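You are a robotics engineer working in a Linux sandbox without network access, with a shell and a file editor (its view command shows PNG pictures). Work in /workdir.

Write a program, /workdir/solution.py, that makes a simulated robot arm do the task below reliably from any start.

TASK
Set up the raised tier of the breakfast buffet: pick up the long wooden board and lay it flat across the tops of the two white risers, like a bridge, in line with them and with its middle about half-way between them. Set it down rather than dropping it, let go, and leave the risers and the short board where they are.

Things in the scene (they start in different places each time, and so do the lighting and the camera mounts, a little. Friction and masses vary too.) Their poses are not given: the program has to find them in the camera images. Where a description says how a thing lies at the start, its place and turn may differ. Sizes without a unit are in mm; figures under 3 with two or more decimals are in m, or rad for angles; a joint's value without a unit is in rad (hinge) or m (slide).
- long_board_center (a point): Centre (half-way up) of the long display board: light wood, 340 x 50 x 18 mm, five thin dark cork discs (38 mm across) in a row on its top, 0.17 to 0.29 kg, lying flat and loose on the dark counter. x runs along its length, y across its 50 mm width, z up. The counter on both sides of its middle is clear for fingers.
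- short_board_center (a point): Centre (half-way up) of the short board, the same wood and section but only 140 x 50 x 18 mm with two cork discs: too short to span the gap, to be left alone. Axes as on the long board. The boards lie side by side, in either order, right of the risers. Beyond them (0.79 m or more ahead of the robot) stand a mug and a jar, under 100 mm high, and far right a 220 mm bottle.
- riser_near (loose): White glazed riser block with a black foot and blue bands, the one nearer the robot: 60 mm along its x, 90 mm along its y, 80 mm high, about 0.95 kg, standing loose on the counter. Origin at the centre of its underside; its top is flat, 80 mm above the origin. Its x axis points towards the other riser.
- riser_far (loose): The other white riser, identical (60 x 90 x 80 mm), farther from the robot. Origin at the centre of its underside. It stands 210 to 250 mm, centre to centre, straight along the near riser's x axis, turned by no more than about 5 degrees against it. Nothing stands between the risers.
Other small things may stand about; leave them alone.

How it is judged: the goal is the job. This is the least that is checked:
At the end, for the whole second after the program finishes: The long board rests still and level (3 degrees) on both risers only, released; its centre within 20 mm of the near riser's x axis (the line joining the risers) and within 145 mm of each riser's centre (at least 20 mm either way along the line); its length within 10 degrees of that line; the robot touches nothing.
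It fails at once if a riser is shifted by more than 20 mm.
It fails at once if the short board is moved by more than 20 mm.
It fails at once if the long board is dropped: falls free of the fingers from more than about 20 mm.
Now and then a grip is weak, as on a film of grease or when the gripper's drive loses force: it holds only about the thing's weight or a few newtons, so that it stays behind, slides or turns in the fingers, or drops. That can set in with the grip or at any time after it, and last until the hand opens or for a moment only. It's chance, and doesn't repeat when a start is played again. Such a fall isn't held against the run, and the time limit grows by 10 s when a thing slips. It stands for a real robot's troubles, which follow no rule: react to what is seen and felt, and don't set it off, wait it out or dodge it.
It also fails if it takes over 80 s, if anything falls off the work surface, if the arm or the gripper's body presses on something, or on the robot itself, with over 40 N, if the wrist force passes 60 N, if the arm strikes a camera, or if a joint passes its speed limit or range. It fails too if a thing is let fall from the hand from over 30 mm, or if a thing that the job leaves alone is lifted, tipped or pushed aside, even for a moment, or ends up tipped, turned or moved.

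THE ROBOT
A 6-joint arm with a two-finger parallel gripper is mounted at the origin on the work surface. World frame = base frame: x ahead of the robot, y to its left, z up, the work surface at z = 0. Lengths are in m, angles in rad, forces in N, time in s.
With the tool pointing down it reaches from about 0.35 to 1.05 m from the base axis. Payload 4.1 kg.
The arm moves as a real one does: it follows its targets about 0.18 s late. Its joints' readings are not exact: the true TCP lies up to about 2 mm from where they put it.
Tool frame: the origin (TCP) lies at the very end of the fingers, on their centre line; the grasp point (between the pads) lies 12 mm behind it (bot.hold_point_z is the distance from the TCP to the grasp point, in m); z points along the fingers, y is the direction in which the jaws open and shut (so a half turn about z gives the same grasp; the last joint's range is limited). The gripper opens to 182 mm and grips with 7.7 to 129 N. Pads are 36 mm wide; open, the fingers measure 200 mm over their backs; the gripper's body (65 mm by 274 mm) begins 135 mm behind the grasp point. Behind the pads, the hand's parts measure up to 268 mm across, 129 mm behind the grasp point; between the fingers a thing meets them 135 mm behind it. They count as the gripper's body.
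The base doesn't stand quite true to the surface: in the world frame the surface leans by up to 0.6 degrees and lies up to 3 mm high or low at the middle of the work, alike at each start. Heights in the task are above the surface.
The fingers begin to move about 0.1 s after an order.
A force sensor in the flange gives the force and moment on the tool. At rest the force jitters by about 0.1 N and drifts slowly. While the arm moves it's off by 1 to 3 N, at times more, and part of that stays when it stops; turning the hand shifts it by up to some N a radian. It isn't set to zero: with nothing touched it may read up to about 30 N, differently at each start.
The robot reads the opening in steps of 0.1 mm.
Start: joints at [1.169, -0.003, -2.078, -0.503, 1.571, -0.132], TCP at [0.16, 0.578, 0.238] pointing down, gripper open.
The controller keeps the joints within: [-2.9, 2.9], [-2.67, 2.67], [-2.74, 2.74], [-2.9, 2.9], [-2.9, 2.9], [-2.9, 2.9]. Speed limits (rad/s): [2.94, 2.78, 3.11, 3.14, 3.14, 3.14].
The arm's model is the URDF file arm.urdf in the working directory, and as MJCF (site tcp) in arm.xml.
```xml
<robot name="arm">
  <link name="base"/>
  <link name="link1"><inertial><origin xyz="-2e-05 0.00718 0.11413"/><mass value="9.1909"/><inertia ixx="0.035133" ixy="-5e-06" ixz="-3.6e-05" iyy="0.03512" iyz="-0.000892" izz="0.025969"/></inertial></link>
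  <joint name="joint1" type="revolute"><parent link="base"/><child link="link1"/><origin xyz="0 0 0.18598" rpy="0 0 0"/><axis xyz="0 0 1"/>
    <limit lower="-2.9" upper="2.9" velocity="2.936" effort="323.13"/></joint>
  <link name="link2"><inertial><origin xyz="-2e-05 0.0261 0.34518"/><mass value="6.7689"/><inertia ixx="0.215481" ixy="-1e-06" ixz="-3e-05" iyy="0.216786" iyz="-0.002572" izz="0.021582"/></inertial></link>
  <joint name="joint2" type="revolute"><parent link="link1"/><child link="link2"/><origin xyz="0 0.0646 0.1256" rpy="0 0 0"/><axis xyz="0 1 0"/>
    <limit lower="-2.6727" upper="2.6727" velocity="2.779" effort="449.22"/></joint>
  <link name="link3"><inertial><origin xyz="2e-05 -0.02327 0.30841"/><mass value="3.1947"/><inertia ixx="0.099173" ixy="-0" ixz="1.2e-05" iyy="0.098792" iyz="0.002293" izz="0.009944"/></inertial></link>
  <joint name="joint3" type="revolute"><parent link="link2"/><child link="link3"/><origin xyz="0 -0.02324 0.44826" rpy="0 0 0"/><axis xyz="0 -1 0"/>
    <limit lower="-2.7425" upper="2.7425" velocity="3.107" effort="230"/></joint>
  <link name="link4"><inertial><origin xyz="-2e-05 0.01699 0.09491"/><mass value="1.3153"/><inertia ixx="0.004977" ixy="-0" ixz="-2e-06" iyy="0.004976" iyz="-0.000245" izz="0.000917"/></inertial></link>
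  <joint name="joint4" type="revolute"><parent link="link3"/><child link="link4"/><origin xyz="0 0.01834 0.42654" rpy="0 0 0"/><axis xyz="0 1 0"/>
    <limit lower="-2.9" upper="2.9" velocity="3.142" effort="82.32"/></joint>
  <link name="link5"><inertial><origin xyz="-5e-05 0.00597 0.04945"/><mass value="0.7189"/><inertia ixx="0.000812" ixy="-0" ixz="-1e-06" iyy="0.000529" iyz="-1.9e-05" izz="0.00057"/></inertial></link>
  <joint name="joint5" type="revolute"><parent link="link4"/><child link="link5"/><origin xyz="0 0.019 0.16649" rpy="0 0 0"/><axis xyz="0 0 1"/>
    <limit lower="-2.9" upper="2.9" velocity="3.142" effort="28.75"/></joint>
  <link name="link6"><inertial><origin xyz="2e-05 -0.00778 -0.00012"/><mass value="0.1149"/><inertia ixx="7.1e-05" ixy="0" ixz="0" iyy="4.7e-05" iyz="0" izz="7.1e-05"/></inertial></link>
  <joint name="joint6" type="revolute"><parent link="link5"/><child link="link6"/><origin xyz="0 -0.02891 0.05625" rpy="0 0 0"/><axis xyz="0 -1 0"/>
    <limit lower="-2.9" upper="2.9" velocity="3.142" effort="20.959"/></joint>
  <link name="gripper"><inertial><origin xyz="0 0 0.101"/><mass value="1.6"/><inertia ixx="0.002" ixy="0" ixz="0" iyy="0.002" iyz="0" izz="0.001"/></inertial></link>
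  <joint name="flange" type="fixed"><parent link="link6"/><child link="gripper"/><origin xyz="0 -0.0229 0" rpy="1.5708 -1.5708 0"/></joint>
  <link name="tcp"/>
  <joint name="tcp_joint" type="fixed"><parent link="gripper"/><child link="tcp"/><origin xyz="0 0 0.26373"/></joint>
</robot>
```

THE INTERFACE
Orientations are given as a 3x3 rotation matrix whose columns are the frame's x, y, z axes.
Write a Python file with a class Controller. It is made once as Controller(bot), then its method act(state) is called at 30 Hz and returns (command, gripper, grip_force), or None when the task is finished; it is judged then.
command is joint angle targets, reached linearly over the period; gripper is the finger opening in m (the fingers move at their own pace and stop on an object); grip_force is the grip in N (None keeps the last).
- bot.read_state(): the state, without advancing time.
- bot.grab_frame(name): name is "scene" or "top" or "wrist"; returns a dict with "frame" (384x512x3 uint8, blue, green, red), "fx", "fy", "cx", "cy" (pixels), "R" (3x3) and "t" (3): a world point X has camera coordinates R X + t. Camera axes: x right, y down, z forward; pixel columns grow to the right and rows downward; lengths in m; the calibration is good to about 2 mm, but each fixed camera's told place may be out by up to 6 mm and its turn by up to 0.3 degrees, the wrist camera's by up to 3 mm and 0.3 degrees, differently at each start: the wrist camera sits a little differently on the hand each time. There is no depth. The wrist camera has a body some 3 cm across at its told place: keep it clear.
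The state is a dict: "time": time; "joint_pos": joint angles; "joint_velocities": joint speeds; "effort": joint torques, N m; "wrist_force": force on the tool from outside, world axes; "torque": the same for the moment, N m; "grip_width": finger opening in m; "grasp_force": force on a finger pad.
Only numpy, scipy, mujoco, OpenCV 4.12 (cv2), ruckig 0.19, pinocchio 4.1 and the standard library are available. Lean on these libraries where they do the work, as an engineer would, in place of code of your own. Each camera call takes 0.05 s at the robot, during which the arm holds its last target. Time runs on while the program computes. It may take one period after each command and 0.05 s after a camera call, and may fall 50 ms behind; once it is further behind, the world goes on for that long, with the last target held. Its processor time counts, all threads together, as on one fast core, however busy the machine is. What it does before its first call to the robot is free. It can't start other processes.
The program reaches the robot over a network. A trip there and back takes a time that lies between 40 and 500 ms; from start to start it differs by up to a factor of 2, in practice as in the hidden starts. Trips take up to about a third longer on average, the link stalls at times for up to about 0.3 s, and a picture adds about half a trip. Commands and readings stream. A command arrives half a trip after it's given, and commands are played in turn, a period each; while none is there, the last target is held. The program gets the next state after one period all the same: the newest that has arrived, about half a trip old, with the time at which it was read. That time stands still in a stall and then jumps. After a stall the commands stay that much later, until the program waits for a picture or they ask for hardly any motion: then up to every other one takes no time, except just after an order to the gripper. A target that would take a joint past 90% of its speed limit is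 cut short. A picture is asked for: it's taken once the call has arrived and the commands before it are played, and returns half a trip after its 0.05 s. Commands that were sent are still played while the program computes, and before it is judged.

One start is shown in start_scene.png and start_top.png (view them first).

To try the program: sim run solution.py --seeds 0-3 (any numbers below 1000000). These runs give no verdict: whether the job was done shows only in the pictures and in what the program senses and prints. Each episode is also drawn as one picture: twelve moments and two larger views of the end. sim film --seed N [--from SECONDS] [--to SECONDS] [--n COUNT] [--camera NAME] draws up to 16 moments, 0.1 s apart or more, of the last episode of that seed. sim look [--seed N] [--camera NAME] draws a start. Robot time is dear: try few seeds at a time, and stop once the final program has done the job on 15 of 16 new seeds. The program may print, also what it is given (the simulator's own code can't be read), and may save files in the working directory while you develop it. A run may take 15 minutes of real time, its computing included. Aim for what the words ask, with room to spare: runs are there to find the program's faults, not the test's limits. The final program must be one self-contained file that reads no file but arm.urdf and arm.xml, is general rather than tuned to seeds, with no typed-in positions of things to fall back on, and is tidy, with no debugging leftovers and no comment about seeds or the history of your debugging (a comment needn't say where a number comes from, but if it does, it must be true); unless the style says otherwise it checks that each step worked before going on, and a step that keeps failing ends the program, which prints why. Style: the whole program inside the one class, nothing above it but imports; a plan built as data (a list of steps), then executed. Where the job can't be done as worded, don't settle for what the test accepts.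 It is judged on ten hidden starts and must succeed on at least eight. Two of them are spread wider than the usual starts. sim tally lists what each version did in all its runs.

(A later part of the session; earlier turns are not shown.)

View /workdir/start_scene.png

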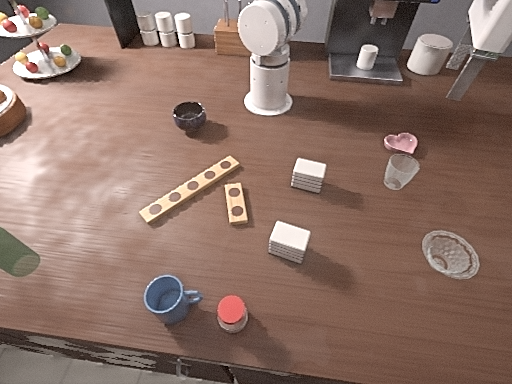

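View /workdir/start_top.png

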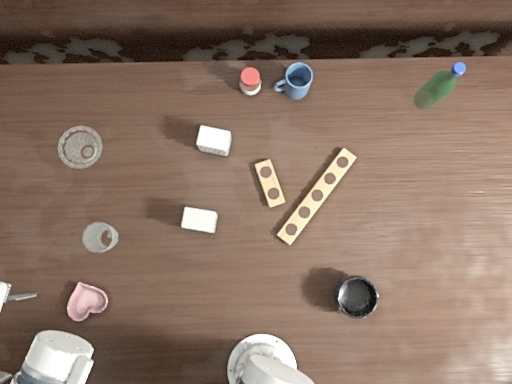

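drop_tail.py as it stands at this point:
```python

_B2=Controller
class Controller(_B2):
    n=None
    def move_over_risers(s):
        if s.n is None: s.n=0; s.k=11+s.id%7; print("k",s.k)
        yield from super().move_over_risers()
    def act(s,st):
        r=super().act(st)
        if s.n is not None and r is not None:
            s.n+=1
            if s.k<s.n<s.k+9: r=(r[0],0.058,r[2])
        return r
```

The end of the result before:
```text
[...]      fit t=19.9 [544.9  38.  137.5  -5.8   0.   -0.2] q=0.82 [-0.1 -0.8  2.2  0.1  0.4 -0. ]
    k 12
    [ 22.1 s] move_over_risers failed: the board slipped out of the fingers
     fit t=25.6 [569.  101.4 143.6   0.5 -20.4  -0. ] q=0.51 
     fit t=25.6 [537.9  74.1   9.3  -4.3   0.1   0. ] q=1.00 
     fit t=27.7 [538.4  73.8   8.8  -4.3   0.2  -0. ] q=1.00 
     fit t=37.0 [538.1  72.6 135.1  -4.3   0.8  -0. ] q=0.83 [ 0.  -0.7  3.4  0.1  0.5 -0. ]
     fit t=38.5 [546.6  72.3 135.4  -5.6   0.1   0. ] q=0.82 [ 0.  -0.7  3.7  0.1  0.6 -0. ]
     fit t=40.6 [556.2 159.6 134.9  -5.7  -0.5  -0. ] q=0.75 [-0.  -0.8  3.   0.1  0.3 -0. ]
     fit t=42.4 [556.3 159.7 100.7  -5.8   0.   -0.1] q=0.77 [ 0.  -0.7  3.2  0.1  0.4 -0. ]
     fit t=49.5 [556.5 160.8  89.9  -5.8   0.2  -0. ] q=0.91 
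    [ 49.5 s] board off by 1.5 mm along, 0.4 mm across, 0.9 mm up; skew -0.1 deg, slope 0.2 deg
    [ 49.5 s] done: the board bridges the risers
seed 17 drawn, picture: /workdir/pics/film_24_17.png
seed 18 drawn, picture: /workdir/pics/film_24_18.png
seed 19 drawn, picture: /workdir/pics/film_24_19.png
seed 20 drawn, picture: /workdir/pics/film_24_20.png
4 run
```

```bash
cd /workdir; sed -i 's/s.k=11+s.id%7/s.k=16+s.id%4/' drop_tail.py; cat solution.py dev_tail.py drop_tail.py > dev2.py; sim run dev2.py --seeds 21-23
cat > turn_tail.py <<'E'

_B2=Controller
class Controller(_B2):
    first=True; weak=False
    def clear_grasp_offset(s,b):
        if s.first: return 0.115
        return super().clear_grasp_offset(b)
    def lift(s):
        s.weak=s.first; s.first=False
        yield from super().lift()
    def let_go(s):
        s.weak=False
        yield from super().let_go()
    def act(s,st):
        r=super().act(st)
        if s.weak and r is not None: r=(r[0],r[1],7.7)
        return r
E
cat solution.py dev_tail.py turn_tail.py > dev3.py; sim run dev3.py --seeds 24
```

```text
seed 21: ran (73.85 s, 4.29 s of it while the program computed)
  peaks (forces smoothed over 0.04 s; joint_speed as a share of its limit): {'wrist_N': 18.53, 'joint_speed': 0.35}
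  printed:
    id 428778484
     fit t=3.8 [435.1 214.7  40.  -12.1  -0.   -0. ] q=1.00 
     fit t=3.8 [648.5 169.4  39.8 -14.2   0.   -0. ] q=1.00 
     fit t=6.0 [601.4 -75.4   8.4   5.1  -0.1   0. ] q=1.00 
     fit t=15.6 [600.  -76.3 133.5   5.1  -0.3   0.1] q=0.90 [-1.1 -1.1  1.4  0.  -0.3 -0. ]
     fit t=17.8 [517.7  74.  135.9 -12.    0.2  -0. ] q=0.88 [-1.1 -1.2  1.9  0.1 -0.1 -0. ]
    k 16
    [ 19.8 s] move_over_risers failed: the board slipped out of the fingers
     fit t=23.1 [567.6  69.5  86.  -11.    4.3  -0. ] q=0.40 
     fit t=23.1 [527.1  49.8   8.  -10.7   3.6   0. ] q=0.45 
     fit t=23.1 [543.7  58.7  42.  -10.4   2.7  -0. ] q=0.38 
     fit t=23.1 [516.9  63.2  42.1  -9.1  -1.3  -0. ] q=0.38 
     fit t=23.1 [539.2  60.3  44.3  -8.8  -2.2  -0. ] q=0.40 
     fit t=23.1 [523.8  51.1  10.1  -9.4  -0.4  -0. ] q=0.45 
     fit t=23.1 [523.5  51.2  10.3  -9.3  -0.8  -0. ] q=0.45 
     fit t=23.1 [524.1  51.1  10.2  -9.5  -0.1  -0. ] q=0.45 
     fit t=25.5 [524.7  50.8   8.4  -9.5  -0.5  -0. ] q=0.60 
     fit t=25.5 [524.6  50.8   8.4  -9.5  -0.6  -0. ] q=0.60 
     fit t=25.5 [524.5  50.8   8.6  -9.5  -0.7  -0. ] q=0.60 
     fit t=25.5 [524.5  50.8   8.6  -9.5  -0.8  -0. ] q=0.60 
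     fit t=25.5 [524.6  50.8   8.5  -9.5  -0.6  -0. ] q=0.60 
     fit t=25.5 [552.7  41.2 163.4  -8.8   5.4  -0. ] q=0.04 
     fit t=25.5 [576.   41.8  36.6  -9.5   0.1   0. ] q=0.48 
     fit t=25.5 [531.3  49.4  23.2  -9.5  -0.1  -0. ] q=0.55 
     fit t=34.4 [515.1  49.9 132.2  -9.6   0.1  -0. ] q=0.50 [-9.  -1.3  0.1  0.   0.5  0. ]
     fit t=34.4 [515.6  49.8 132.7  -9.6   0.   -0. ] q=0.51 [-8.4 -1.3  0.6  0.   0.4  0. ]
     fit t=34.4 [515.2  49.9 132.2  -9.6   0.   -0. ] q=0.49 [-8.9 -1.3  0.   0.   0.4  0. ]
     fit t=34.4 [515.2  49.9 132.4  -9.6   0.2  -0. ] q=0.50 [-8.9 -1.3  0.3  0.   0.5  0. ]
     fit t=34.4 [515.1  49.9 132.1  -9.6   0.1  -0. ] q=0.49 [-9.  -1.3  0.  -0.   0.4  0. ]
     fit t=34.4 [514.9  49.9 132.   -9.6   0.2  -0. ] q=0.49 [-9.2 -1.3 -0.1  0.   0.5  0. ]
     fit t=34.4 [515.2  49.9 132.1  -9.6  -0.   -0. ] q=0.52 [-8.9 -1.3  0.   0.   0.4  0. ]
     fit t=35.9 [517.8  74.4 138.4 -12.    0.3   0. ] q=0.49 [-8.6 -1.3  3.   0.   0.7  0. ]
     fit t=35.9 [517.2  74.6 137.2 -12.    0.4   0. ] q=0.48 [-9.2 -1.3  1.8 -0.   0.8  0. ]
     fit t=35.9 [518.7  74.2 140.2 -12.    0.    0. ] q=0.49 [-7.6 -1.4  4.8  0.   0.4  0. ]
     fit t=35.9 [517.8  74.4 138.5 -12.    0.4   0. ] q=0.49 [-8.5 -1.3  3.1 -0.   0.8  0. ]
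     fit t=35.9 [515.8  74.9 135.1 -12.   -0.2   0. ] q=0.48 [-10.7  -1.3  -0.3  -0.    0.2   0. ]
     fit t=35.9 [515.7  74.9 135.6 -12.   -0.    0. ] q=0.48 [-10.7  -1.4   0.2   0.    0.4   0. ]
     fit t=35.9 [515.5  74.9 135.3 -12.   -0.3   0. ] q=0.50 [-10.9  -1.3  -0.1   0.    0.1   0. ]
     fit t=38.0 [543.  191.6 135.1 -12.2   2.    0. ] q=0.45 [-10.4  -1.1  -0.4  -0.1   2.2  -0. ]
     fit t=38.0 [542.6 191.5 133.8 -12.2   1.3   0. ] q=0.47 [-10.8  -1.3  -1.7  -0.1   1.4  -0. ]
     fit t=38.0 [543.  191.6 135.1 -12.2   2.    0. ] q=0.45 [-10.3  -1.1  -0.4  -0.1   2.2  -0. ]
     fit t=38.0 [543.3 191.6 135.1 -12.3   2.4   0. ] q=0.47 [-10.1  -1.   -0.4  -0.2   2.6  -0. ]
     fit t=38.0 [542.8 191.5 134.  -12.1   1.4   0. ] q=0.47 [-10.6  -1.2  -1.5  -0.1   1.5  -0. ]
     fit t=38.0 [543.  191.6 134.8 -12.2   2.    0. ] q=0.47 [-10.4  -1.1  -0.7  -0.2   2.2  -0. ]
     fit t=38.0 [539.5 191.3 135.6 -12.1 -30.5  -0. ] q=0.25 [-13.7  -2.1   0.1  -0.  -30.3  -0. ]
     fit t=39.7 [542.4 192.3  99.8 -12.   -0.8   0.1] q=0.45 [-11.3  -1.3  -2.5  -0.    0.7   0. ]
     fit t=39.7 [542.2 192.4  99.6 -12.   -0.9   0.1] q=0.45 [-11.6  -1.3  -2.8  -0.    0.6   0. ]
     fit t=39.7 [543.  192.3 101.8 -12.   -0.6   0.1] q=0.45 [-10.7  -1.2  -0.6  -0.1   0.9  -0. ]
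     fit t=39.7 [542.1 192.4  99.3 -12.   -0.8   0.1] q=0.45 [-11.6  -1.3  -3.   -0.    0.7   0. ]
     fit t=39.7 [542.7 192.3 100.2 -12.   -0.6   0.1] q=0.45 [-11.   -1.3  -2.1  -0.1   0.9  -0. ]
     fit t=39.7 [542.  192.4  99.2 -11.9  -1.    0.1] q=0.45 [-11.7  -1.4  -3.1  -0.    0.5   0. ]
     fit t=39.7 [561.8 189.1 150.  -13.7 -28.6   0.1] q=0.29 [  9.6  -0.4  47.1  -1.7 -27.1  -0.1]
     fit t=47.8 [553.2 189.4  89.6 -12.    0.4  -0. ] q=0.50 
     fit t=47.8 [553.3 189.4  89.7 -12.    0.6   0. ] q=0.50 
     fit t=47.8 [553.  189.4  89.7 -12.    0.3   0. ] q=0.50 
     fit t=47.8 [553.5 189.3  89.4 -12.    0.6  -0. ] q=0.50 
     fit t=47.8 [608.4 177.7  93.  -12.    0.6   0. ] q=0.46 
     fit t=47.8 [553.3 189.4  89.2 -11.9   0.5   0. ] q=0.50 
     fit t=47.8 [554.2 189.3  85.1 -12.   -0.2   0. ] q=0.48 
     fit t=47.8 [553.3 189.4  89.3 -11.9   0.5  -0. ] q=0.51 
    [ 47.8 s] check_bridge failed: board off by 11.8 mm along, -0.2 mm across, 0.4 mm up; skew 0.1 deg, slope 0.5 deg
     fit t=49.5 [553.3 189.4  87.5 -12.    0.   -0. ] q=0.49 
     fit t=49.5 [554.  189.2  85.  -12.    0.1  -0. ] q=0.49 
     fit t=49.5 [553.9 189.3  84.8 -12.   -0.1  -0. ] q=0.49 
     fit t=49.5 [554.  189.2  85.  -12.1   0.1  -0. ] q=0.49 
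     fit t=49.5 [569.5 186.   85.1 -12.    0.4   0. ] q=0.44 
     fit t=49.5 [554.1 189.3  83.8 -12.   -0.2  -0. ] q=0.49 
     fit t=49.5 [554.2 189.2  84.3 -12.    0.3  -0. ] q=0.49 
     fit t=49.5 [553.7 189.3  86.5 -12.    1.   -0. ] q=0.50 
    [ 49.5 s] measure_board failed: the board's outline does not fit the wrist picture
     fit t=56.1 [553.2 189.2  85.9 -11.9   0.1  -0. ] q=0.50 
     fit t=56.1 [553.2 189.2  86.9 -11.9   0.3  -0. ] q=0.50 
     fit t=56.1 [553.6 189.   83.4 -11.9  -0.7  -0. ] q=0.49 
     fit t=56.1 [553.6 189.1  84.5 -11.9  -0.8  -0. ] q=0.49 
     fit t=56.1 [553.  189.3  87.5 -12.    0.3  -0. ] q=0.50 
     fit t=56.1 [553.8 189.   84.8 -11.9  -0.2  -0. ] q=0.49 
     fit t=56.1 [568.4 185.9  85.2 -11.9  -0.2  -0. ] q=0.44 
     fit t=56.1 [553.1 189.4  90.3 -12.    0.5  -0. ] q=0.50 
    [ 56.1 s] measure_board failed: the board's outline does not fit the wrist picture
     fit t=62.5 [553.2 189.4  89.4 -12.    0.7  -0. ] q=0.51 
     fit t=62.5 [553.9 189.   86.2 -12.    1.2  -0. ] q=0.50 
     fit t=62.5 [554.  189.   84.3 -12.    0.2  -0. ] q=0.49 
     fit t=62.5 [554.2 189.   84.9 -12.    0.5  -0. ] q=0.49 
     fit t=62.5 [553.8 189.1  85.2 -12.    0.3  -0. ] q=0.49 
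     fit t=62.5 [553.  189.4  89.2 -12.    0.5  -0. ] q=0.49 
     fit t=62.5 [568.5 186.   85.4 -12.    0.3  -0. ] q=0.44 
     fit t=62.5 [553.1 189.4  89.2 -12.    0.7  -0. ] q=0.51 
    [ 62.5 s] measure_board failed: the board's outline does not fit the wrist picture
     fit t=68.9 [553.9 189.   84.7 -12.    0.2  -0. ] q=0.49 
     fit t=68.9 [553.  189.4  89.6 -12.    0.5   0. ] q=0.51 
     fit t=68.9 [553.9 189.   84.5 -12.    0.2  -0. ] q=0.49 
     fit t=68.9 [554.1 189.   84.9 -12.    0.4  -0. ] q=0.49 
     fit t=68.9 [553.8 189.1  85.3 -12.    0.2  -0. ] q=0.49 
     fit t=68.9 [553.7 189.1  85.8 -12.    0.3  -0. ] q=0.49 
     fit t=68.9 [568.5 186.   85.4 -12.    0.3  -0. ] q=0.44 
     fit t=68.9 [553.1 189.4  89.2 -12.    0.6  -0. ] q=0.51 
    [ 68.9 s] measure_board failed: the board's outline does not fit the wrist picture
    [ 71.7 s] giving up: measure_board keeps failing
seed 22: stopped at 90.00 s: out of time (90.0 s, 3.02 s of it while the program computed)
  peaks (forces smoothed over 0.04 s; joint_speed as a share of its limit): {'wrist_N': 3.69, 'joint_speed': 0.51}
  printed:
    id 428762486
     fit t=3.9 [432.8 118.2  39.8   7.4  -0.   -0. ] q=1.00 
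     fit t=3.9 [653.1 145.5  39.6   6.4   0.   -0. ] q=1.00 
     fit t=6.8 [ 495.9 -356.6    5.5   69.9   -0.1   -0. ] q=1.00 
     fit t=16.1 [ 496.3 -356.6  134.7   70.1    0.1    0.1] q=0.79 [-0.9 -1.1 -0.3  0.2  0.3 -0. ]
     fit t=19.3 [558.   12.4 135.4   7.    0.2   0. ] q=0.79 [-0.9 -1.  -0.1  0.2  0.5 -0. ]
    k 18
    [ 21.4 s] move_over_risers failed: the board slipped out of the fingers
     fit t=24.9 [598.3  32.9  89.7   3.3  -1.    0. ] q=0.39 
     fit t=24.9 [553.   17.2  46.6   3.3  -1.1  -0. ] q=0.40 
     fit t=24.9 [564.3   5.5   8.5   3.2  -1.    0. ] q=0.45 
     fit t=24.9 [552.5  17.3  47.    3.5  -1.7  -0. ] q=0.40 
     fit t=24.9 [575.6  15.7  38.4   3.6  -2.2  -0. ] q=0.40 
     fit t=24.9 [564.8   5.5   8.3   3.1  -0.5   0. ] q=0.45 
     fit t=24.9 [564.9   5.5   8.1   3.1  -0.3   0. ] q=0.45 
     fit t=24.9 [564.6   5.4   8.3   3.1  -0.7   0. ] q=0.45 
     fit t=27.3 [565.3   5.5   6.8   2.9  -0.5   0. ] q=0.60 
     fit t=27.3 [565.3   5.5   6.8   2.9  -0.4   0. ] q=0.60 
     fit t=27.3 [565.3   5.5   6.9   2.9  -0.5   0. ] q=0.60 
     fit t=27.3 [565.3   5.5   6.7   2.9  -0.4   0. ] q=0.60 
     fit t=27.3 [565.3   5.5   7.1   2.9  -0.5   0. ] q=0.60 
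     fit t=27.3 [565.3   5.5   6.9   2.9  -0.4   0. ] q=0.60 
     fit t=27.3 [572.8   5.7  16.9   2.9   0.2  -0. ] q=0.54 
     fit t=27.3 [606.1   6.6  96.6   2.9   2.9  -0. ] q=0.52 
     fit t=37.4 [579.4   1.7 160.    4.4  10.2   0. ] q=0.42 [14.4 -3.8 26.2  1.6 10.5  0. ]
     fit t=37.4 [565.2   3.6 127.8   3.   -0.6   0. ] q=0.48 [ 0.2 -1.2 -6.   0.3 -0.3  0. ]
     fit t=37.4 [578.5   2.3 155.7   4.1   8.8   0. ] q=0.38 [13.5 -3.1 21.8  1.3  9.1  0. ]
     fit t=37.4 [536.9   1.9 130.    3.2  -1.4   0. ] q=0.49 [-28.2  -1.5  -3.7   0.4  -1.    0. ]
     fit t=37.4 [577.5   1.9 157.6   4.2   8.7   0. ] q=0.46 [12.5 -3.5 23.7  1.4  9.   0. ]
     fit t=37.4 [565.2   3.5 133.3   3.1  -0.3   0. ] q=0.50 [ 0.2 -1.3 -0.5  0.3  0.1  0. ]
     fit t=37.4 [595.3   5.3 119.8   3.1  -0.7   0. ] q=0.52 [ 30.2  -0.9 -14.2   0.3  -0.3   0. ]
    [ 37.4 s] the board slid 14 mm and turned 0 deg
    [ 37.4 s] lift failed: the board shifted in the fingers
     fit t=47.4 [566.4   4.9   6.7   3.    0.6   0. ] q=0.60 
     fit t=47.4 [566.5   4.9   6.9   3.    0.5   0. ] q=0.60 
     fit t=47.4 [566.5   4.9   6.8   3.    0.6   0. ] q=0.60 
     fit t=47.4 [566.6   4.9   5.8   3.    0.9   0. ] q=0.60 
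     fit t=47.4 [572.4   5.1  18.    3.    1.1   0. ] q=0.57 
     fit t=47.4 [566.6   4.9   5.9   3.    0.9   0. ] q=0.60 
     fit t=47.4 [583.5   5.7  16.2   3.    1.1  -0. ] q=0.53 
     fit t=47.4 [612.    6.1  99.9   3.    1.5  -0. ] q=0.48 
     fit t=57.7 [593.1   5.3 118.7   3.2  -1.2   0. ] q=0.50 [ 27.2  -1.  -15.    0.2  -1.9  -0. ]
     fit t=57.7 [566.3   3.6 132.8   3.2  -0.5   0. ] q=0.48 [ 0.2 -1.3 -1.2  0.2 -1.2 -0. ]
     fit t=57.7 [566.4   3.7 128.3   3.2  -0.9   0. ] q=0.48 [ 0.4 -1.2 -5.7  0.2 -1.6 -0. ]
     fit t=57.7 [532.1   1.4 140.3   3.3  -0.6   0. ] q=0.48 [-34.2  -1.7   5.8   0.3  -1.4  -0. ]
     fit t=57.7 [566.4   3.7 128.3   3.2  -0.9   0. ] q=0.48 [ 0.3 -1.2 -5.7  0.2 -1.6 -0. ]
     fit t=57.7 [566.4   3.7 128.4   3.2  -0.8   0. ] q=0.48 [ 0.3 -1.2 -5.6  0.2 -1.5 -0. ]
     fit t=57.7 [592.9   5.3 116.7   3.2  -1.3   0. ] q=0.50 [ 27.   -1.  -16.9   0.2  -2.   -0. ]
    [ 57.7 s] the board slid 15 mm and turned 2 deg
    [ 57.7 s] lift failed: the board shifted in the fingers
     fit t=67.7 [567.3   4.1   5.4   3.    0.6   0. ] q=0.60 
     fit t=67.7 [567.2   4.1   5.5   3.    0.4   0. ] q=0.60 
     fit t=67.7 [567.2   4.1   5.5   3.    0.5   0. ] q=0.60 
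     fit t=67.7 [567.4   4.1   5.8   3.    1.   -0. ] q=0.60 
     fit t=67.7 [573.3   4.2  17.7   3.    1.    0. ] q=0.56 
     fit t=67.7 [567.4   4.1   5.8   3.    0.5   0. ] q=0.60 
     fit t=67.7 [585.5   4.9  16.1   3.    1.   -0. ] q=0.53 
     fit t=67.7 [612.4   5.5  99.1   3.    1.7  -0. ] q=0.49 
    [ 77.0 s] lift failed: the board slipped out of the fingers
     fit t=80.5 [566.4   4.1   7.    3.    0.4  -0. ] q=0.60 
     fit t=80.5 [566.3   4.1   7.1   3.    0.3  -0. ] q=0.60 
     fit t=80.5 [566.1   4.    7.6   3.    0.3  -0. ] q=0.60 
     fit t=80.5 [565.9   4.    6.3   3.    0.3   0. ] q=0.60 
     fit t=80.5 [566.1   4.1   6.3   3.1   0.6   0. ] q=0.60 
     fit t=80.5 [565.6   4.    6.7   3.    0.2  -0. ] q=0.60 
     fit t=80.5 [583.1   4.9  16.1   3.1   0.7  -0. ] q=0.53 
     fit t=80.5 [606.    5.2  99.9   3.1   2.2   0. ] q=0.51 
     fit t=89.8 [589.6   3.8 124.3   3.3  -1.    0. ] q=0.50 [23.6 -1.1 -9.1  0.3 -1.6 -0. ]
     fit t=89.8 [566.4   2.5 127.7   3.3  -0.8   0. ] q=0.50 [ 0.3 -1.2 -5.9  0.3 -1.4 -0. ]
     fit t=89.8 [577.1   2.1 159.3   3.7   4.9   0. ] q=0.41 [10.7 -2.2 25.7  0.7  4.3 -0. ]
     fit t=89.8 [531.6   0.1 139.1   3.4  -1.    0. ] q=0.48 [-34.7  -1.8   5.1   0.4  -1.5  -0. ]
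     fit t=89.8 [562.7   2.2 131.8   3.3  -0.5   0. ] q=0.50 [-3.5 -1.3 -1.9  0.3 -1.1 -0. ]
     fit t=89.8 [566.4   2.4 128.6   3.3  -0.4   0. ] q=0.49 [ 0.3 -1.2 -5.1  0.3 -1.  -0. ]
     fit t=89.8 [596.6   4.3 120.4   3.3  -0.8   0. ] q=0.52 [ 30.6  -0.9 -12.9   0.2  -1.4  -0. ]
    [ 89.8 s] the board slid 13 mm and turned 1 deg
    [ 89.8 s] lift failed: the board shifted in the fingers
seed 23: ran (80.58 s, 4.51 s of it while the program computed)
  peaks (forces smoothed over 0.04 s; joint_speed as a share of its limit): {'wrist_N': 57.23, 'joint_speed': 0.27}
  printed:
    id 428762559
     fit t=3.9 [381.9 286.2  40.2 -11.5  -0.    0. ] q=1.00 
     fit t=3.9 [605.5 237.6  40.1 -11.7   0.   -0. ] q=1.00 
     fit t=6.2 [642.3 -36.2  10.3 -60.4   0.   -0. ] q=1.00 
    [ 13.9 s] lift failed: the board slipped out of the fingers
     fit t=17.2 [638.7 -37.8  10.1 -60.6   0.2  -0. ] q=1.00 
     fit t=25.6 [637.2 -38.6 135.  -60.7   1.4  -0.1] q=0.87 [ 0.  -0.8  3.5 -0.1  1.1 -0. ]
     fit t=28.1 [468.8 144.1 135.  -12.3   0.1   0. ] q=0.86 [ 0.  -1.1  3.4 -0.1  1.1 -0. ]
    k 19
    [ 30.2 s] move_over_risers failed: the board slipped out of the fingers
     fit t=33.5 [510.8 166.1  93.3 -12.2  -1.2  -0. ] q=0.38 
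     fit t=33.5 [472.7 150.7   9.7 -13.6   3.8   0. ] q=0.45 
     fit t=33.5 [486.3 157.9  44.8 -12.4  -0.5  -0. ] q=0.38 
     fit t=33.5 [455.7 177.9  91.4 -12.7   0.7  -0. ] q=0.40 
     fit t=33.5 [482.1 159.8  48.1  -5.2 -24.3  -0. ] q=0.36 
     fit t=33.5 [471.1 151.3  10.4 -13.1   2.    0. ] q=0.45 
     fit t=33.5 [471.2 151.3  10.4 -13.1   2.1   0. ] q=0.45 
     fit t=33.5 [470.5 151.6  11.  -12.9   1.2   0. ] q=0.45 
     fit t=35.6 [470.9 151.9  10.2 -12.6   0.3   0. ] q=0.60 
     fit t=35.6 [470.9 151.9  10.3 -12.6   0.3  -0. ] q=0.60 
     fit t=35.6 [470.8 151.9  10.5 -12.6   0.2  -0. ] q=0.60 
     fit t=35.6 [470.9 151.9  10.3 -12.6   0.3   0. ] q=0.60 
     fit t=35.6 [470.8 151.9  10.5 -12.6   0.2  -0. ] q=0.60 
     fit t=35.6 [468.8 152.1  21.3 -12.6   0.6   0. ] q=0.56 
     fit t=35.6 [521.7 140.1  37.  -12.6   1.1   0. ] q=0.48 
     fit t=35.6 [510.7 141.6  99.9 -12.6   3.   -0. ] q=0.50 
     fit t=44.5 [464.3 151.1 152.1 -12.7   1.7  -0. ] q=0.46 [-5.8 -1.7 20.7  0.1  1.3 -0. ]
     fit t=44.5 [452.5 153.8 133.  -12.6  -1.4  -0. ] q=0.47 [-17.8  -1.7   1.4   0.2  -1.8  -0. ]
     fit t=44.5 [452.  154.  132.1 -12.6  -0.7  -0. ] q=0.45 [-18.2  -1.6   0.5   0.1  -1.1  -0. ]
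     fit t=44.5 [452.2 153.9 133.  -12.6  -1.1  -0. ] q=0.47 [-18.   -1.6   1.4   0.1  -1.6  -0. ]
     fit t=44.5 [469.  150.2 130.5 -12.6  -1.2  -0. ] q=0.47 [-0.8 -1.5 -0.9  0.1 -1.7 -0. ]
     fit t=44.5 [452.3 153.8 133.2 -12.6  -1.2  -0. ] q=0.48 [-17.9  -1.7   1.6   0.1  -1.7  -0. ]
     fit t=44.5 [454.8 151.4  95.9  -8.6 -40.2  -0. ] q=0.28 [-14.7  -3.5 -35.7   4.1 -40.6  -0. ]
     fit t=46.0 [471.4 149.8 136.3 -12.3   0.6  -0. ] q=0.46 [-16.2  -1.6   2.9   0.1  -1.   -0. ]
     fit t=46.0 [470.8 149.9 135.7 -12.3   0.2  -0. ] q=0.46 [-16.8  -1.6   2.3   0.1  -1.5  -0. ]
     fit t=46.0 [471.3 149.9 136.  -12.3   0.5  -0. ] q=0.47 [-16.3  -1.5   2.6   0.1  -1.1   0. ]
     fit t=46.0 [471.1 149.9 136.  -12.3   0.7  -0. ] q=0.46 [-16.5  -1.5   2.6   0.1  -0.9   0. ]
     fit t=46.0 [471.4 149.8 136.6 -12.3   0.6  -0. ] q=0.46 [-16.3  -1.6   3.3   0.1  -1.1   0. ]
     fit t=46.0 [471.5 149.8 137.2 -12.3   0.8  -0. ] q=0.47 [-16.1  -1.6   3.8   0.1  -0.9   0. ]
     fit t=46.0 [469.7 150.1 133.7 -12.3   0.1  -0. ] q=0.50 [-17.9  -1.6   0.3   0.1  -1.5  -0. ]
     fit t=48.1 [504.  259.2 151.6 -12.4   1.3   0. ] q=0.47 [-8.3 -1.8 16.8  0.1 -0.3  0. ]
     fit t=48.1 [496.  261.  135.9 -12.3   1.7   0. ] q=0.45 [-16.   -1.8   0.8   0.1   0.2   0. ]
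     fit t=48.1 [498.9 260.6 142.3 -12.4   2.1   0. ] q=0.42 [-13.3  -1.6   7.3   0.    0.6   0. ]
     fit t=48.1 [495.6 261.1 135.  -12.3   1.2   0. ] q=0.46 [-16.4  -1.8  -0.1   0.1  -0.3  -0. ]
     fit t=48.1 [499.  260.6 142.3 -12.4   2.4   0. ] q=0.45 [-13.1  -1.5   7.3   0.    0.9   0. ]
     fit t=48.1 [492.6 261.3 131.3 -11.6   5.9   0. ] q=0.41 [-19.3  -2.2  -3.8   0.9   4.3  -0. ]
     fit t=48.1 [499.  259.7 143.9 -12.5 -26.3   0. ] q=0.30 [-13.   -2.4   9.   -0.1 -27.9  -0. ]
    [ 48.1 s] the board slid 16 mm and turned 1 deg
     fit t=49.9 [491.  267.2  92.6 -12.2  -0.1   0.6] q=0.42 [-16.   -1.7   4.5   0.1  -0.1   0. ]
     fit t=49.9 [491.1 267.2  92.6 -12.2  -0.5   0.6] q=0.43 [-15.8  -1.7   4.4   0.1  -0.4   0. ]
     fit t=49.9 [491.8 267.1  93.9 -12.2  -0.1   0.6] q=0.42 [-15.2  -1.6   5.7   0.1  -0.    0. ]
     fit t=49.9 [491.8 267.   94.2 -12.2  -0.2   0.6] q=0.42 [-15.2  -1.8   6.1   0.1  -0.2   0. ]
     fit t=49.9 [497.8 265.1 104.3 -10.2 -18.1   0.6] q=0.35 [ -8.8  -2.3  16.1   2.3 -18.   -0. ]
     fit t=49.9 [488.2 268.   86.2 -12.2  -0.3   0.6] q=0.46 [-18.9  -1.6  -1.9   0.1  -0.2   0. ]
     fit t=49.9 [495.7 266.1 101.  -10.5 -18.8   0.6] q=0.32 [-11.1  -1.7  12.9   2.  -18.7  -0. ]
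    [ 49.9 s] the board slid 19 mm and turned 0 deg
     fit t=54.3 [506.6 264.4  92.  -12.3  -0.3   0. ] q=0.50 
     fit t=54.3 [507.3 264.3  91.4 -12.3   0.2   0. ] q=0.51 
     fit t=54.3 [525.2 260.4  87.4 -12.3  -0.2   0. ] q=0.44 
     fit t=54.3 [525.4 260.4  87.6 -12.4  -1.    0. ] q=0.45 
     fit t=54.3 [562.1 252.2  95.8 -12.4   0.1   0. ] q=0.47 
     fit t=54.3 [506.7 264.4  91.9 -12.3  -0.3   0. ] q=0.50 
     fit t=54.3 [506.8 264.4  92.1 -12.3  -0.2   0. ] q=0.50 
     fit t=54.3 [507.7 264.2  87.9 -12.3  -0.1   0. ] q=0.50 
    [ 54.3 s] check_bridge failed: board off by 12.8 mm along, 5.2 mm across, 2.2 mm up; skew -0.1 deg, slope 0.2 deg
     fit t=56.1 [502.3 265.2 112.8 -12.3   0.4   0. ] q=0.49 
     fit t=56.1 [504.5 264.8 102.4 -12.3   0.2   0. ] q=0.50 
     fit t=56.1 [502.6 265.1 111.9 -12.3   0.4   0. ] q=0.49 
     fit t=56.1 [554.4 253.7 130.2 -12.3   1.1  -0. ] q=0.45 
     fit t=56.1 [553.6 253.9 132.9 -12.3   1.1  -0. ] q=0.45 
     fit t=56.1 [507.5 264.4  90.8 -12.3   0.    0. ] q=0.49 
     fit t=56.1 [507.4 264.4  90.1 -12.3  -0.3   0. ] q=0.49 
     fit t=56.1 [507.2 264.4  89.2 -12.4  -0.6   0. ] q=0.49 
    [ 56.1 s] measure_board failed: the board's outline does not fit the wrist picture
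     fit t=62.6 [507.8 264.2  90.6 -12.3   0.5   0. ] q=0.49 
     fit t=62.6 [505.4 265.1 102.5 -12.3   1.1   0. ] q=0.49 
     fit t=62.6 [507.8 264.3  90.7 -12.3   0.5   0. ] q=0.49 
     fit t=62.6 [507.8 264.1  90.2 -12.3   0.4   0. ] q=0.49 
     fit t=62.6 [504.2 265.3 104.9 -12.3   0.6   0. ] q=0.50 
     fit t=62.6 [549.2 256.1 125.2 -12.4   1.8  -0. ] q=0.44 
     fit t=62.6 [562.7 252.4  95.  -12.4   0.6  -0. ] q=0.45 
     fit t=62.6 [507.2 264.5  93.  -12.3   0.5   0. ] q=0.49 
    [ 62.6 s] measure_board failed: the board's outline does not fit the wrist picture
     fit t=69.2 [507.9 264.2  90.4 -12.3   0.4   0. ] q=0.49 
     fit t=69.2 [508.  264.2  90.4 -12.3   0.5   0. ] q=0.49 
     fit t=69.2 [507.9 264.3  90.4 -12.3   0.4   0. ] q=0.49 
     fit t=69.2 [507.7 264.3  90.7 -12.3   0.4   0. ] q=0.49 
     fit t=69.2 [507.8 264.2  89.5 -12.3   0.2   0. ] q=0.49 
     fit t=69.2 [547.9 256.3 122.7 -12.4   1.6   0. ] q=0.45 
     fit t=69.2 [562.5 252.4  94.1 -12.3   0.   -0. ] q=0.46 
     fit t=69.2 [507.5 264.4  92.9 -12.4   0.7   0. ] q=0.49 
    [ 69.2 s] measure_board failed: the board's outline does not fit the wrist picture
     fit t=75.6 [508.  264.2  90.4 -12.3   0.6   0. ] q=0.49 
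     fit t=75.6 [507.9 264.2  90.4 -12.3   0.5   0. ] q=0.49 
     fit t=75.6 [507.9 264.2  90.2 -12.3   0.4   0. ] q=0.49 
     fit t=75.6 [507.8 264.2  90.1 -12.3   0.4   0. ] q=0.49 
     fit t=75.6 [507.8 264.2  89.6 -12.3   0.2   0. ] q=0.49 
     fit t=75.6 [539.1 258.1 119.9 -12.4   1.5   0. ] q=0.44 
     fit t=75.6 [562.4 252.4  93.9 -12.3   0.   -0. ] q=0.46 
     fit t=75.6 [507.5 264.4  92.4 -12.4   0.6   0. ] q=0.49 
    [ 75.6 s] measure_board failed: the board's outline does not fit the wrist picture
    [ 78.5 s] giving up: measure_board keeps failing
seed 21 drawn, picture: /workdir/pics/film_27_21.png
seed 22 drawn, picture: /workdir/pics/film_27_22.png
seed 23 drawn, picture: /workdir/pics/film_27_23.png
3 run
seed 24: ran (49.3 s, 0.75 s of it while the program computed)
  peaks (forces smoothed over 0.04 s; joint_speed as a share of its limit): {'wrist_N': 14.97, 'joint_speed': 0.29}
  printed:
    id 440891562
     fit t=3.5 [371.8 327.5  39.9   8.   -0.    0. ] q=1.00 
     fit t=3.5 [580.2 354.7  40.    3.3   0.   -0. ] q=1.00 
     fit t=6.5 [ 552.8 -330.6    6.1  -45.7   -0.1   -0. ] q=1.00 
     fit t=15.4 [ 560.4 -335.    77.8  -46.2  -24.5   -0. ] q=0.82 [-106.2    2.7  -56.7   -0.4  -24.5    0. ]
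    [ 15.4 s] the board slid 56 mm and turned 25 deg
    [ 15.4 s] lift failed: the board shifted in the fingers
     fit t=25.1 [ 554.3 -329.5    6.6  -45.7   -0.3   -0. ] q=1.00 
     fit t=33.3 [ 554.4 -327.2  134.4  -45.7    0.8   -0. ] q=0.90 [-1.   2.   0.5  0.1  1.  -0. ]
     fit t=37.1 [491.6 221.8 134.6   7.4  -0.1   0.1] q=0.88 [-1.   1.8  0.1  0.1  0.8 -0. ]
     fit t=39.1 [476.7 340.5 135.    7.4   0.   -0. ] q=0.73 [-1.   1.7 -0.4  0.1  0.9 -0. ]
     fit t=40.6 [476.5 341.7 100.8   7.4   0.2   0. ] q=0.81 [-1.   1.8  0.   0.1  1.1 -0. ]
     fit t=47.7 [477.2 341.7  88.6   7.4   0.1  -0. ] q=0.90 
    [ 47.7 s] board off by 1.3 mm along, 0.5 mm across, -0.4 mm up; skew -0.1 deg, slope 0.1 deg
    [ 47.7 s] done: the board bridges the risers
seed 24 drawn, picture: /workdir/pics/film_28_24.png
1 run
```

View /workdir/pics/film_27_23.png

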